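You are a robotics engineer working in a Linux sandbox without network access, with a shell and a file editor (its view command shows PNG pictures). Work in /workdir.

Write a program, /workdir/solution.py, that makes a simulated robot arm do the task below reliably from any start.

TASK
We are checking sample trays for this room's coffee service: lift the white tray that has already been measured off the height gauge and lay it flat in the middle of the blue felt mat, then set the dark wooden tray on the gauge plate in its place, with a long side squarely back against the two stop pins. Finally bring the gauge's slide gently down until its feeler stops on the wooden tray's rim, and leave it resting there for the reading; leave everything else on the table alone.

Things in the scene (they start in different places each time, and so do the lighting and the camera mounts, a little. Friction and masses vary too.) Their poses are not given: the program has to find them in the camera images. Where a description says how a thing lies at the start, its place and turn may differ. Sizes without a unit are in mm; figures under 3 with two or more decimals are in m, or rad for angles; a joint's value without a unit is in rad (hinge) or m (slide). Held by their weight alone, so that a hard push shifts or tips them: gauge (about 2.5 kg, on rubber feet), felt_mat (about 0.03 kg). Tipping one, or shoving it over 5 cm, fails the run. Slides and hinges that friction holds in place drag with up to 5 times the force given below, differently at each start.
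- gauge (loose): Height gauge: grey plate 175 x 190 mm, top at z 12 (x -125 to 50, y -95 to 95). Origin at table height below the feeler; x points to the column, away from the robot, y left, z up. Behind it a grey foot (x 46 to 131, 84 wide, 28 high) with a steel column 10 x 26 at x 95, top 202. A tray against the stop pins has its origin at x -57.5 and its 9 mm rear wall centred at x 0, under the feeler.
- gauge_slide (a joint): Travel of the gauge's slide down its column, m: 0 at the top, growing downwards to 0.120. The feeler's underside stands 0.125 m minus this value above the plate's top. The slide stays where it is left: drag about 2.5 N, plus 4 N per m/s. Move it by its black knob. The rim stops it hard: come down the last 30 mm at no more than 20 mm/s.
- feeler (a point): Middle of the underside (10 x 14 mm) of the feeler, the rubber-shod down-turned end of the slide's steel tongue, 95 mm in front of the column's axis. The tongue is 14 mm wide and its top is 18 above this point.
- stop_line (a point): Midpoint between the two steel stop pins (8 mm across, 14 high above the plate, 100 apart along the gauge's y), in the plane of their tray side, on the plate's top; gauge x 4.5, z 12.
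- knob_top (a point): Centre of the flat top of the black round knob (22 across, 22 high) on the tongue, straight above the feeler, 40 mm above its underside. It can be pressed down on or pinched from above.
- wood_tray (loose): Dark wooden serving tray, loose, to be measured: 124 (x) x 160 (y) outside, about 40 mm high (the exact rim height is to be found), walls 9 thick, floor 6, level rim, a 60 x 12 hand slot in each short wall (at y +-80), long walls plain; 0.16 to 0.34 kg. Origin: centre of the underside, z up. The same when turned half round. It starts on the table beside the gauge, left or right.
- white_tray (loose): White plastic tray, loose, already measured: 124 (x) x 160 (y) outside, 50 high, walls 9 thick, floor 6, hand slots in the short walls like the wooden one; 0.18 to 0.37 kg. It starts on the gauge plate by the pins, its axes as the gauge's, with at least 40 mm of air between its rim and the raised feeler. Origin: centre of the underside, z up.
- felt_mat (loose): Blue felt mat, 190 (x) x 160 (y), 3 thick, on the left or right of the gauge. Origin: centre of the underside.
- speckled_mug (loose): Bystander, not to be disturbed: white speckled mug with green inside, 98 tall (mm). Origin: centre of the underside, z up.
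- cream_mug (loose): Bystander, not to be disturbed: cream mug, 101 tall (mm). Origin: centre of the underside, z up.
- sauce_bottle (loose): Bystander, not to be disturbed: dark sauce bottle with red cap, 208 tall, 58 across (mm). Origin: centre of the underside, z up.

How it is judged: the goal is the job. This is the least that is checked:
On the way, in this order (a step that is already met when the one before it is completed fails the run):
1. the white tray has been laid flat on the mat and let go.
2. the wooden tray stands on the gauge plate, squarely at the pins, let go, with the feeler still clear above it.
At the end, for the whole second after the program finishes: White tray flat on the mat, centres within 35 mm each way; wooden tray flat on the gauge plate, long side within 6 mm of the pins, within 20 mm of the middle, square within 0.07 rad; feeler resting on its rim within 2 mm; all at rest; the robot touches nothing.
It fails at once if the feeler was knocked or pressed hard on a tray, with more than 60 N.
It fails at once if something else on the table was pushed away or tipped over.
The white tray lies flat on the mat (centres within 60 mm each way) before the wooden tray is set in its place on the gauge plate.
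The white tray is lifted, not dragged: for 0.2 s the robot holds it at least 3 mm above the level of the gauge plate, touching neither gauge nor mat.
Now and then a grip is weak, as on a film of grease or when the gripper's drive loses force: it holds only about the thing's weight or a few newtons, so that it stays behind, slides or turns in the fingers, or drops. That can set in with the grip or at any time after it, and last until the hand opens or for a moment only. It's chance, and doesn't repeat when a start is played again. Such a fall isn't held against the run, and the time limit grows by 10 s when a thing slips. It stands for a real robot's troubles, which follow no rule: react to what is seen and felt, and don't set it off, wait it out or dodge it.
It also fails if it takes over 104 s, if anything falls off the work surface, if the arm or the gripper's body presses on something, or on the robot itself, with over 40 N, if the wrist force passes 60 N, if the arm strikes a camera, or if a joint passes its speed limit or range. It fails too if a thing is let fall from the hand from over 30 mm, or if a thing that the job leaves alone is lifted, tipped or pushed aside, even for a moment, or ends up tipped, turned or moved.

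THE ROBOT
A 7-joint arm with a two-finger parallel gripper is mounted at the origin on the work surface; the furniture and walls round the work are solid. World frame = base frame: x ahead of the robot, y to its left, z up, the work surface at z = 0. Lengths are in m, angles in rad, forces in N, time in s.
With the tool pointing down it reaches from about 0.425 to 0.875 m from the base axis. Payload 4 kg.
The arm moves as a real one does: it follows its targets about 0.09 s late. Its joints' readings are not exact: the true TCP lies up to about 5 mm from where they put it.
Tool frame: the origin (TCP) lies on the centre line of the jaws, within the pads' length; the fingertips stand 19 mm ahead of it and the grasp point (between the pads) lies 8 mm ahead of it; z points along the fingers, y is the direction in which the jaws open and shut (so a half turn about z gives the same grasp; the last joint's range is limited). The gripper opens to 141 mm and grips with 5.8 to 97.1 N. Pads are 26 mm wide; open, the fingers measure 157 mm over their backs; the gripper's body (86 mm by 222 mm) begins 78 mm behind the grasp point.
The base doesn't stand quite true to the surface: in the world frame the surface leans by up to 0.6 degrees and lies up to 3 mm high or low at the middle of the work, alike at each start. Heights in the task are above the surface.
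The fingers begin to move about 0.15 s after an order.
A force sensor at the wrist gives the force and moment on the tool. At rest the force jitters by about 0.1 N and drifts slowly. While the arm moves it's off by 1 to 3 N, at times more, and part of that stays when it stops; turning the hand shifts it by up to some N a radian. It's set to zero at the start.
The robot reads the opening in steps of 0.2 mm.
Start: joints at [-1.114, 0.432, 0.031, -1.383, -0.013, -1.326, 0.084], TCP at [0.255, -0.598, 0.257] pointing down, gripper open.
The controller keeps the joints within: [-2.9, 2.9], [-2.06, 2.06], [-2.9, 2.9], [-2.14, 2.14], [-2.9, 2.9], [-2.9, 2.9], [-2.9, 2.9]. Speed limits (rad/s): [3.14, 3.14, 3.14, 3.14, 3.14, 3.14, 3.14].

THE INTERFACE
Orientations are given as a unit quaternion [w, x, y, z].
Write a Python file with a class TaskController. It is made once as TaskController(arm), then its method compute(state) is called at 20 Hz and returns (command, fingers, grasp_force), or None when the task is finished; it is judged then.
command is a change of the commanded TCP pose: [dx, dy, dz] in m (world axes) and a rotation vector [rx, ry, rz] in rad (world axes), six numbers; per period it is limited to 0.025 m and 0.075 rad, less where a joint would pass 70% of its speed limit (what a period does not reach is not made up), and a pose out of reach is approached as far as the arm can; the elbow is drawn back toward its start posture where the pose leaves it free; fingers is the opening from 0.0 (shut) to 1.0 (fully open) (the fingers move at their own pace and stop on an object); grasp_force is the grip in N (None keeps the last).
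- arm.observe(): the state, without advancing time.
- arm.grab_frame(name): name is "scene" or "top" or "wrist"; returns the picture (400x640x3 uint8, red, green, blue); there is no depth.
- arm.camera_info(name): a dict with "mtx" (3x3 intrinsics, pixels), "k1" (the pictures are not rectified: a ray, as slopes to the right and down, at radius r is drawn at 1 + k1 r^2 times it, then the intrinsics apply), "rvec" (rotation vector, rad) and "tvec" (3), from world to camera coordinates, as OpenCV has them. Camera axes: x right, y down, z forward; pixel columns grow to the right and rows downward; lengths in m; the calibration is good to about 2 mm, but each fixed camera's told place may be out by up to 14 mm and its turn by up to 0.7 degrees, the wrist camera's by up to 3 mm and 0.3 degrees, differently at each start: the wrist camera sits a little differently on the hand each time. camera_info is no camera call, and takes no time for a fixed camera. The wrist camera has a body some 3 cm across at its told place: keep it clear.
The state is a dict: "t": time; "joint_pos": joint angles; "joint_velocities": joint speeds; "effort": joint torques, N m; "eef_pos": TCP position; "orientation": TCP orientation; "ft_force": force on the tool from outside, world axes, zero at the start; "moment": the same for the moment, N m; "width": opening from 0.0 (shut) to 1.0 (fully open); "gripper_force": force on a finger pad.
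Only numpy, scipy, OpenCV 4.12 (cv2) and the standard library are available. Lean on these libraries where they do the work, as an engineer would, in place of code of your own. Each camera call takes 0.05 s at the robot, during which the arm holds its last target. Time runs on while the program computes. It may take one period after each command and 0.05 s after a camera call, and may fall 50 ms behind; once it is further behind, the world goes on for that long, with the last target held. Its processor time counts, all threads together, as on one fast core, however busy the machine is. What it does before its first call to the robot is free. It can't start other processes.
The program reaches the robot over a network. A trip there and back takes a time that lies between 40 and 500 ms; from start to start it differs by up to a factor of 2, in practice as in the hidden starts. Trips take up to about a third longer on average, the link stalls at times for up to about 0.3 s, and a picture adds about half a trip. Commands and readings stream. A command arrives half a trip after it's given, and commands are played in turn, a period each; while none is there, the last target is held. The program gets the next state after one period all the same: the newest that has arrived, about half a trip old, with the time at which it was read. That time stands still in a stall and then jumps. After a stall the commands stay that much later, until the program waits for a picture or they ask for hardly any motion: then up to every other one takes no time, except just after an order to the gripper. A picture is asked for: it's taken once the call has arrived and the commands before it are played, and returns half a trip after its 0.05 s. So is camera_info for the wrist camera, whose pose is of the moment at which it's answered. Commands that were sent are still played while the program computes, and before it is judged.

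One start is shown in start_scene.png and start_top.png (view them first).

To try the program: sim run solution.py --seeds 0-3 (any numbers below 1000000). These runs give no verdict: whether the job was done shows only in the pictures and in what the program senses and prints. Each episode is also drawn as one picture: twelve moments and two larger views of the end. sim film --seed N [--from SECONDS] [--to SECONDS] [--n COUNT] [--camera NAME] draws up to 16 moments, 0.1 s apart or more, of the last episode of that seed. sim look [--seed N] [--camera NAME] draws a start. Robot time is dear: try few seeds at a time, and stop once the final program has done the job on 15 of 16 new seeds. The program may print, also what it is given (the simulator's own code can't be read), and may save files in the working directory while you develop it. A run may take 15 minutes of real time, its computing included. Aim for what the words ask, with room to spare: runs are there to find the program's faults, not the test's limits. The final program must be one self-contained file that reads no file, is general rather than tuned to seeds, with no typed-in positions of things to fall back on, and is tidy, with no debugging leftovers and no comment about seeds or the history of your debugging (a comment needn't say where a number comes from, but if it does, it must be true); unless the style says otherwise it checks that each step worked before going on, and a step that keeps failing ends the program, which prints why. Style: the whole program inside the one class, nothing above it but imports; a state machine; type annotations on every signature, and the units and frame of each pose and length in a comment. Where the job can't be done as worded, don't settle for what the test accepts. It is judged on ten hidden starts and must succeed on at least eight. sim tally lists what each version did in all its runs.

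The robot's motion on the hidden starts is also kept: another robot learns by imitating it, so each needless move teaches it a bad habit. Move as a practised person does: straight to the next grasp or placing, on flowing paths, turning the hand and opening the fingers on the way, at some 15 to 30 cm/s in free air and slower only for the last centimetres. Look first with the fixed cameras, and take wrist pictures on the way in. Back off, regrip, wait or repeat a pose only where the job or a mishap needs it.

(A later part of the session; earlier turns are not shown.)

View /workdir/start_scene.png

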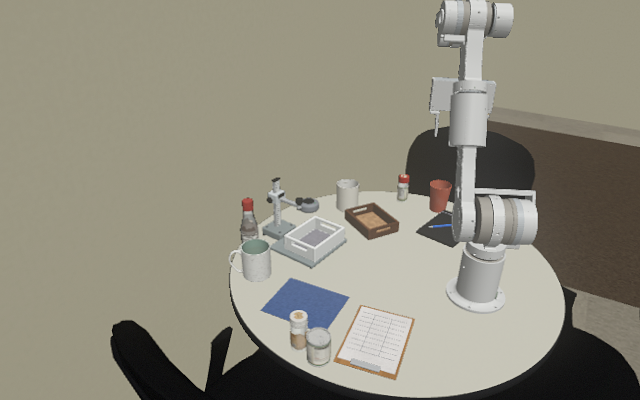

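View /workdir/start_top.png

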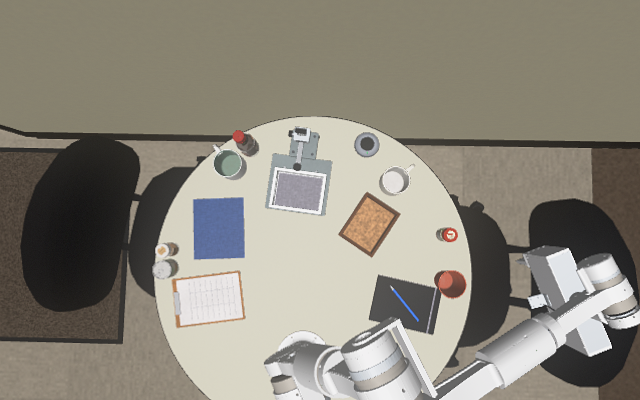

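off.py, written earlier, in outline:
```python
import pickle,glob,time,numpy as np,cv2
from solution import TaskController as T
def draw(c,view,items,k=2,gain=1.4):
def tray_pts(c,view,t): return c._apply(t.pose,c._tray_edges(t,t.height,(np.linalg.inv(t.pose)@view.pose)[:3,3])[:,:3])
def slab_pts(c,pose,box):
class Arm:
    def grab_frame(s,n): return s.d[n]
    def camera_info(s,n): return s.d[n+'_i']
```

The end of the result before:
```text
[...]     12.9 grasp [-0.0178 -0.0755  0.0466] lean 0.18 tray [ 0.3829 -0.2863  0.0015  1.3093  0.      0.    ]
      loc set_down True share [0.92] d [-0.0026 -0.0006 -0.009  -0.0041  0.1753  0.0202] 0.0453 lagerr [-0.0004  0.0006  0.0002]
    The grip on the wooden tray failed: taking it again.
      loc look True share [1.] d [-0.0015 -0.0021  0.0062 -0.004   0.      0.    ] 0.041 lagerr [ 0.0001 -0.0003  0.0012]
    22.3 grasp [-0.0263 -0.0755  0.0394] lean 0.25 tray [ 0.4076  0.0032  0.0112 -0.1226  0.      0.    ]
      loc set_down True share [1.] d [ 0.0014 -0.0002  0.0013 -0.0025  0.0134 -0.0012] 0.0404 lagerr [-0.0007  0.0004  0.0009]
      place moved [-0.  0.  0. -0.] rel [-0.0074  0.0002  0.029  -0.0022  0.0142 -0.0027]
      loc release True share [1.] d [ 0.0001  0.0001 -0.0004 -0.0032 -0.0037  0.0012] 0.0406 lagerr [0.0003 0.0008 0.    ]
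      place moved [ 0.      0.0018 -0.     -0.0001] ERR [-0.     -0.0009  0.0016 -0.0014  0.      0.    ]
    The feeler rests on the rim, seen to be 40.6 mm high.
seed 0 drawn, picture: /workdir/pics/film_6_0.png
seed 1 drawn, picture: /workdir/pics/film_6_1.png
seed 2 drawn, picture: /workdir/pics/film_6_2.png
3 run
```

```bash
cd /workdir; cat > show.py <<'E'
import sys
from off import *
out=[]
for a in sys.argv[1:]:
    s,ks=a.split(':');log,pics,_=pickle.load(open(f'data/s{s}.pk','rb'))
    for k in ks.split(','):
        p=pics[int(k)];c=T(None);v=T.View(p['v'][0].astype('f4'),*p['v'][1:]);t=c.white if p['name']=='white' else c.wood;t.pose=p['pose'];t.height=p['h']
        im=draw(c,v,[(tray_pts(c,v,t),(0,0,255)),(slab_pts(c,p['gauge'],c.PLATE),(0,255,0)),(slab_pts(c,p['mat'],c.MAT),(0,255,255))],1.5,1.2)[:490]
        cv2.putText(im,f"{s}:{k} {p['state']} {p['t']:.1f}",(5,20),0,.7,(255,0,255),2);out.append(im)
if len(out)%2: out.append(out[0]*0)
cv2.imwrite('v.png',np.vstack([np.hstack(out[i:i+2]) for i in range(0,len(out),2)]))
E
cat > tr.py <<'E'
import sys,pickle,numpy as np
np.set_printoptions(precision=1,suppress=True,linewidth=200)
log=pickle.load(open(f'data/s{sys.argv[1]}.pk','rb'))[0];a,b,n=map(float,sys.argv[2:5])
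for s,st,tg,o in [l for l in log if a<=l[1]['t']<=b][::int(n)]:
    print(s[:5],round(st['t'],2),tg[:3,3]*1e3,st['eef_pos']*1e3,st['ft_force'],'%.2f %.2f'%tuple(st['moment'][:2]),round(st['width']*141,1),round(st['gripper_force']))
E
python3 show.py 0:4,5 1:4,5 2:4,6; python3 -c "import matplotlib"; python3 tr.py 2 13.8 21 3; python3 tr.py 0 17.5 31 4
```

View /workdir/v.png

View /workdir/pics/film_6_2.png

```text
grasp 13.83 [ 451.3 -323.    76.6] [ 450.3 -328.3  130.3] [-0.7  0.4  1.2] 0.26 -0.08 36.0 0
grasp 13.98 [ 451.3 -323.    56.3] [ 455.3 -318.7  105.3] [ 0.5  2.7 -0. ] 0.43 -0.16 36.0 0
grasp 14.13 [ 451.3 -323.    48.7] [ 453.3 -320.2   77.7] [-0.4  1.2  0. ] 0.29 -0.04 36.0 0
grasp 14.28 [ 451.3 -323.    48.1] [ 452.7 -320.4   57. ] [-0.6  1.  -1.1] 0.29 -0.10 36.0 0
grasp 14.43 [ 451.3 -323.    48.1] [ 451.7 -321.3   49.1] [-0.8  0.5 -0.7] 0.26 -0.06 36.0 0
grasp 14.58 [ 451.3 -323.    48.1] [ 451.4 -322.2   48.6] [-0.7  0.9 -0.1] 0.24 -0.08 36.0 0
grasp 14.73 [ 451.3 -323.    48.1] [ 451.  -322.5   48.7] [-0.7  0.8  0.1] 0.26 -0.06 24.0 0
carry 14.88 [ 451.3 -323.    48.2] [ 451.4 -322.6   48.6] [-0.3  0.7  0.9] 0.16 -0.08 8.5 80
carry 15.03 [ 451.2 -322.8   52.6] [ 451.4 -322.5   48.6] [-0.2  0.6  2.5] 0.15 -0.07 8.5 80
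carry 15.18 [ 448.7 -317.7   67.6] [ 451.4 -322.5   48.6] [-0.2  0.6  2.6] 0.08 -0.05 8.5 80
carry 15.33 [ 442.2 -305.6   77.5] [ 448.4 -320.6   49.2] [-1.4  1.1 -3.7] 0.25 -0.18 8.5 80
carry 15.48 [ 433.7 -291.5   82. ] [ 445.8 -316.2   63.4] [-0.8 -0.6 -1.2] 0.10 -0.31 8.5 80
carry 15.63 [ 424.  -275.8   84. ] [ 440.3 -304.4   74.1] [-0.7  0.6 -2.1] 0.18 -0.32 8.5 80
carry 15.78 [ 413.3 -258.4   84.6] [ 432.1 -290.2   79. ] [-0.9  1.2 -1.9] 0.15 -0.30 8.5 80
carry 15.93 [ 402.1 -237.9   84.6] [ 425.3 -275.6   82.5] [ 0.9  0.7 -1.9] 0.04 -0.42 8.5 80
carry 16.08 [ 391.4 -212.4   84.6] [ 414.8 -258.3   83.4] [-0.4  0.9 -2.3] 0.01 -0.37 8.5 80
carry 16.23 [ 383.1 -184.3   84.6] [ 403.5 -238.1   83.5] [ 0.5 -0.4 -2.3] -0.07 -0.36 8.5 80
carry 16.38 [ 378.  -155.5   84.6] [ 392.9 -212.9   83.6] [-0.4 -0.2 -2. ] -0.10 -0.34 8.5 80
carry 16.53 [ 376.2 -126.3   84.6] [ 384.6 -184.9   83.7] [-0.4 -0.1 -2.5] -0.15 -0.32 8.5 80
carry 16.68 [377.8 -97.7  84.6] [ 379.4 -156.1   83.8] [-1.1  0.3 -3.2] -0.17 -0.29 8.5 80
carry 16.83 [381.2 -76.7  84.6] [ 377.5 -126.8   83.9] [-0.1  0.3 -2.3] -0.20 -0.26 8.5 80
carry 16.98 [383.  -68.9  84.6] [378.6 -98.8  84.1] [-0.2  0.3 -3.3] -0.20 -0.26 8.5 80
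set_d 17.13 [383.2 -68.3  84.6] [382.4 -75.3  84.2] [ 0.5  3.  -3.1] 0.12 -0.39 8.5 80
recov 17.6 [383.2 -68.3  84.6] [382.7 -67.9  84.8] [ 0.2  0.3 -2.5] -0.21 -0.29 8.5 80
recov 17.75 [383.2 -68.3  84.6] [382.4 -69.2  84.8] [-0.2  0.5 -3. ] -0.22 -0.29 8.5 80
recov 17.9 [383.2 -68.3  83.6] [382.3 -69.3  84.8] [-0.2  0.6 -2.5] -0.22 -0.28 8.5 80
recov 18.05 [383.2 -68.3  82. ] [382.3 -69.4  84.8] [-0.   0.6 -2.4] -0.21 -0.27 8.5 80
recov 18.2 [383.2 -68.3  80.4] [381.8 -68.9  84.5] [-0.   0.5 -2.3] -0.23 -0.28 8.5 80
recov 18.35 [383.2 -68.3  78.9] [382.4 -68.6  83.8] [ 0.3  0.3 -2.1] -0.23 -0.28 8.5 80
recov 18.5 [383.2 -68.3  77.3] [382.7 -68.   81.7] [-0.1  1.  -2.6] -0.23 -0.28 8.5 80
recov 18.64 [383.2 -68.3  75.7] [382.6 -67.6  79.7] [ 0.   0.7 -2.5] -0.23 -0.28 8.5 80
recov 18.8 [383.2 -68.3  74.2] [382.6 -67.4  77.7] [ 0.2  0.6 -2.4] -0.23 -0.29 8.5 80
recov 18.95 [383.2 -68.3  72.6] [382.7 -67.1  76. ] [ 0.1  0.9 -2.6] -0.22 -0.29 8.5 80
recov 18.97 [383.2 -68.3  71. ] [382.7 -67.1  75.9] [ 0.1  0.9 -2.6] -0.22 -0.27 8.5 80
recov 19.25 [383.2 -68.3  69.5] [382.7 -66.9  73.9] [-0.1  0.6 -2.5] -0.23 -0.29 8.5 80
recov 19.4 [383.2 -68.3  67.9] [382.7 -67.2  73. ] [ 0.   0.4 -2.5] -0.23 -0.28 8.5 80
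recov 19.55 [383.2 -68.3  66.3] [382.7 -67.3  71.4] [-0.1  0.5 -2.6] -0.21 -0.29 8.5 80
recov 19.7 [383.2 -68.3  64.8] [382.6 -67.4  69.8] [-0.1  0.4 -2.7] -0.22 -0.27 8.5 80
recov 19.85 [383.2 -68.3  63.2] [382.6 -67.4  68.2] [-0.1  0.2 -2.6] -0.21 -0.28 8.5 80
recov 20.0 [383.2 -68.3  61.6] [382.7 -67.4  66.7] [ 0.1  0.4 -2.7] -0.23 -0.28 8.5 80
recov 20.15 [383.2 -68.3  60.1] [382.6 -67.4  65.1] [ 0.1  0.4 -2.9] -0.22 -0.28 8.5 80
recov 20.3 [383.2 -68.3  58.5] [382.7 -67.4  63.6] [-0.2  0.3 -2.6] -0.22 -0.28 8.5 80
recov 20.45 [383.2 -68.3  57. ] [382.6 -67.4  62. ] [-0.1  0.4 -2.6] -0.23 -0.28 8.5 80
recov 20.6 [383.2 -68.3  55.4] [382.6 -67.4  60.4] [ 0.   0.5 -2.6] -0.22 -0.28 8.5 80
recov 20.75 [383.2 -68.3  58.1] [382.6 -67.4  59.5] [-0.6  1.3  7.6] -0.01 0.12 8.5 80
recov 20.9 [383.2 -68.3  58.1] [382.6 -67.4  59.3] [ 0.8  0.8 21.3] 0.04 0.28 8.5 80
set_d 17.51 [444.9 144.7  77.1] [440.  133.1  77.5] [-2.9  2.8 -2.4] 0.52 -0.15 8.5 80
set_d 18.07 [445.  144.8  76.4] [444.1 145.6  77.1] [-2.2 -0.4 -1.6] 0.11 -0.23 8.5 80
set_d 18.27 [446.5 146.   69.7] [444.4 145.1  77.1] [-2.5 -0.5 -1.8] 0.10 -0.23 8.5 80
set_d 18.48 [448.6 147.4  58.3] [445.5 144.5  75.4] [-2.1 -0.7 -1.3] 0.10 -0.25 8.5 80
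set_d 18.68 [449.2 147.6  53.4] [449.5 146.4  66.2] [-1.7 -0.2 -1.5] 0.15 -0.27 8.5 80
set_d 18.88 [449.7 147.5  53.2] [449.2 148.2  55.9] [-2.2 -0.5 -2.2] 0.11 -0.24 8.5 80
set_d 19.07 [450.7 147.4  53.2] [449.  148.6  53.6] [-2.1 -1.1 -1.8] 0.10 -0.23 8.5 80
set_d 19.27 [451.6 147.2  53.2] [448.8 148.9  53.2] [-2.3 -0.6 -1.6] 0.13 -0.24 8.5 80
set_d 19.48 [452.6 147.1  53.2] [449.  148.1  52.6] [-2.4 -0.8 -2.1] 0.11 -0.22 8.5 80
set_d 19.68 [453.3 147.   53. ] [451.2 148.   53. ] [-2.1 -0.5 -1.7] 0.12 -0.24 8.5 80
set_d 19.88 [453.3 147.   52. ] [451.7 148.   53.2] [-3.6 -0.4 -1.3] 0.18 0.07 8.5 80
set_d 20.07 [453.3 147.   51. ] [451.8 148.4  52.8] [-2.8 -0.3 -1.4] 0.14 -0.07 8.5 80
set_d 20.27 [453.3 147.   50.1] [452.  148.7  52. ] [-4.3 -0.8 -1.5] 0.10 0.26 8.5 80
set_d 20.48 [453.3 147.   49.1] [452.  149.6  51.4] [-4.1 -0.6 -1.4] 0.09 0.24 8.5 80
set_d 20.68 [453.3 147.   48.1] [452.2 149.3  50.6] [-6.3  0.9  1.7] 0.43 1.03 8.5 80
relea 20.88 [453.3 147.   49.7] [452.3 149.1  50.5] [-7.6  1.6 10.5] 0.65 1.76 8.5 80
relea 21.07 [453.3 147.   49.7] [452.3 149.1  50.4] [-8.1  1.6 12.9] 0.61 1.99 8.5 80
press 21.61 [453.3 147.   50.4] [454.  146.7  49.5] [-2.2 -0.3 -0.1] -0.04 -0.19 36.0 0
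press 21.81 [453.3 147.   64.1] [453.3 147.   49.4] [-2.  -0.6  0.1] -0.05 -0.19 36.0 0
press 22.01 [453.3 147.   98.7] [451.  146.6  52.4] [-1.9 -0.  -0.4] -0.01 -0.22 36.0 0
press 22.21 [453.3 147.  137.9] [450.6 148.5  76.8] [-1.9 -0.5 -0.7] -0.01 -0.21 36.0 0
press 22.41 [453.3 147.  177.1] [450.8 149.4 113.5] [-2.3 -0.6 -0.1] -0.04 -0.19 31.3 0
press 22.61 [461.6 136.  209. ] [450.9 149.4 152.7] [-3.3 -0.7  0.7] -0.04 -0.19 4.7 0
press 22.81 [485.  105.  213.3] [451.3 148.9 191.7] [-3.  -0.3  0.6] -0.01 -0.13 0.4 0
press 23.01 [507.4  75.4 210.8] [468.  128.3 211.7] [-3.3 -0.   0.8] -0.04 -0.08 0.4 0
press 23.21 [517.5  62.  202.2] [495.5  92.  214.1] [-2.1  0.1  0.8] 0.01 -0.07 0.4 0
press 23.41 [517.7  61.8 199.5] [514.8  65.8 210.8] [-1.6 -1.6  0.4] -0.12 -0.01 0.4 0
press 23.61 [517.7  61.8 190.8] [517.8  60.8 203. ] [-2.1 -0.9 -0.5] -0.04 0.06 0.4 0
press 23.81 [517.7  61.8 180.8] [517.4  61.9 197.7] [-1.9 -0.4  0.3] -0.01 0.05 0.4 0
press 24.01 [517.7  61.8 170.8] [517.1  62.5 187.1] [-2.6 -0.6  0.2] -0.01 0.05 0.4 0
press 24.21 [517.7  61.8 160.8] [517.1  62.5 177.4] [-2.2 -0.3  2.8] 0.04 0.08 0.4 1
press 24.41 [517.7  61.8 152.4] [517.   62.4 167.3] [-2.5 -0.4  2.7] -0.01 0.07 0.4 1
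press 24.61 [517.7  61.8 147.7] [516.9  62.3 157.2] [-1.9 -0.3  2.7] 0.02 0.06 0.4 1
press 24.81 [517.7  61.8 144.3] [516.9  62.3 150.4] [-2.9 -0.7  2.3] -0.10 0.12 0.4 1
press 25.01 [517.7  61.8 140.9] [516.9  62.2 146.5] [-3.1 -1.5  2.5] -0.20 0.21 0.4 1
press 25.21 [517.7  61.8 137.5] [516.9  62.3 143. ] [-3.2 -1.6  2.6] -0.28 0.31 0.4 1
press 25.4 [517.7  61.8 134.1] [516.8  62.3 139.8] [-3.5 -2.2  2.4] -0.37 0.37 0.4 1
press 25.61 [517.7  61.8 130.7] [517.   62.5 136.2] [-3.4 -2.2  2.4] -0.37 0.39 0.4 1
press 25.81 [517.7  61.8 127.3] [517.1  62.7 132.9] [-3.7 -2.   2.7] -0.37 0.41 0.4 1
press 26.01 [517.7  61.8 123.9] [517.1  62.7 129.5] [-3.9 -2.2  2.7] -0.35 0.43 0.4 1
press 26.21 [517.7  61.8 120.5] [517.1  62.7 126.1] [-4.  -2.3  2.3] -0.36 0.46 0.4 1
press 26.41 [517.7  61.8 117.6] [517.2  62.8 122.7] [-3.9 -2.   2.2] -0.31 0.46 0.4 1
press 26.61 [517.7  61.8 116.2] [517.2  62.8 119.4] [-3.9 -2.   2.5] -0.30 0.45 0.4 1
press 26.81 [517.7  61.8 115.5] [517.2  62.7 117.2] [-4.  -2.   2.2] -0.30 0.46 0.4 1
press 26.92 [517.7  61.8 114.7] [517.2  62.7 116.5] [-3.9 -1.9  2.2] -0.29 0.46 0.4 1
press 27.21 [517.7  61.8 114. ] [517.1  62.7 115.6] [-4.1 -1.8  2.1] -0.29 0.46 0.4 1
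press 27.41 [517.7  61.8 113.3] [517.1  62.7 115.3] [-4.  -2.   2.4] -0.30 0.47 0.4 1
press 27.61 [517.7  61.8 112.6] [517.2  62.7 114.5] [-4.  -1.9  2.4] -0.33 0.46 0.4 1
press 27.81 [517.7  61.8 111.9] [517.1  62.7 113.8] [-3.8 -1.9  2.5] -0.35 0.46 0.4 1
press 28.01 [517.7  61.8 111.1] [517.1  62.7 113.1] [-4.1 -2.4  2.4] -0.37 0.48 0.4 1
press 28.21 [517.7  61.8 110.4] [517.3  62.9 112.4] [-3.7 -1.6  2.3] -0.33 0.42 0.4 1
press 28.41 [517.7  61.8 109.7] [517.2  62.8 111.7] [-3.6 -1.8  2.5] -0.29 0.39 0.4 1
press 28.61 [517.7  61.8 109. ] [517.3  62.9 111.4] [-4.7 -1.4  6.5] -0.23 0.65 0.4 3
press 28.81 [517.7  61.8 112. ] [517.3  62.8 111.3] [-5.8 -1.  10.9] -0.21 0.93 0.4 5
press 29.01 [517.7  61.8 129. ] [517.3  62.8 111.2] [-6.9 -0.8 15. ] -0.17 1.23 0.4 7
press 29.21 [517.7  61.8 145.9] [517.3  62.8 111.2] [-6.7 -0.7 15. ] -0.11 1.15 0.4 8
press 29.41 [517.7  61.8 149. ] [515.3  62.7 120. ] [-2.6 -1.3 -0. ] -0.03 0.06 0.4 0
Traceback (most recent call last):
  File "<string>", line 1, in <module>
    import matplotlib
ModuleNotFoundError: No module named 'matplotlib'
```

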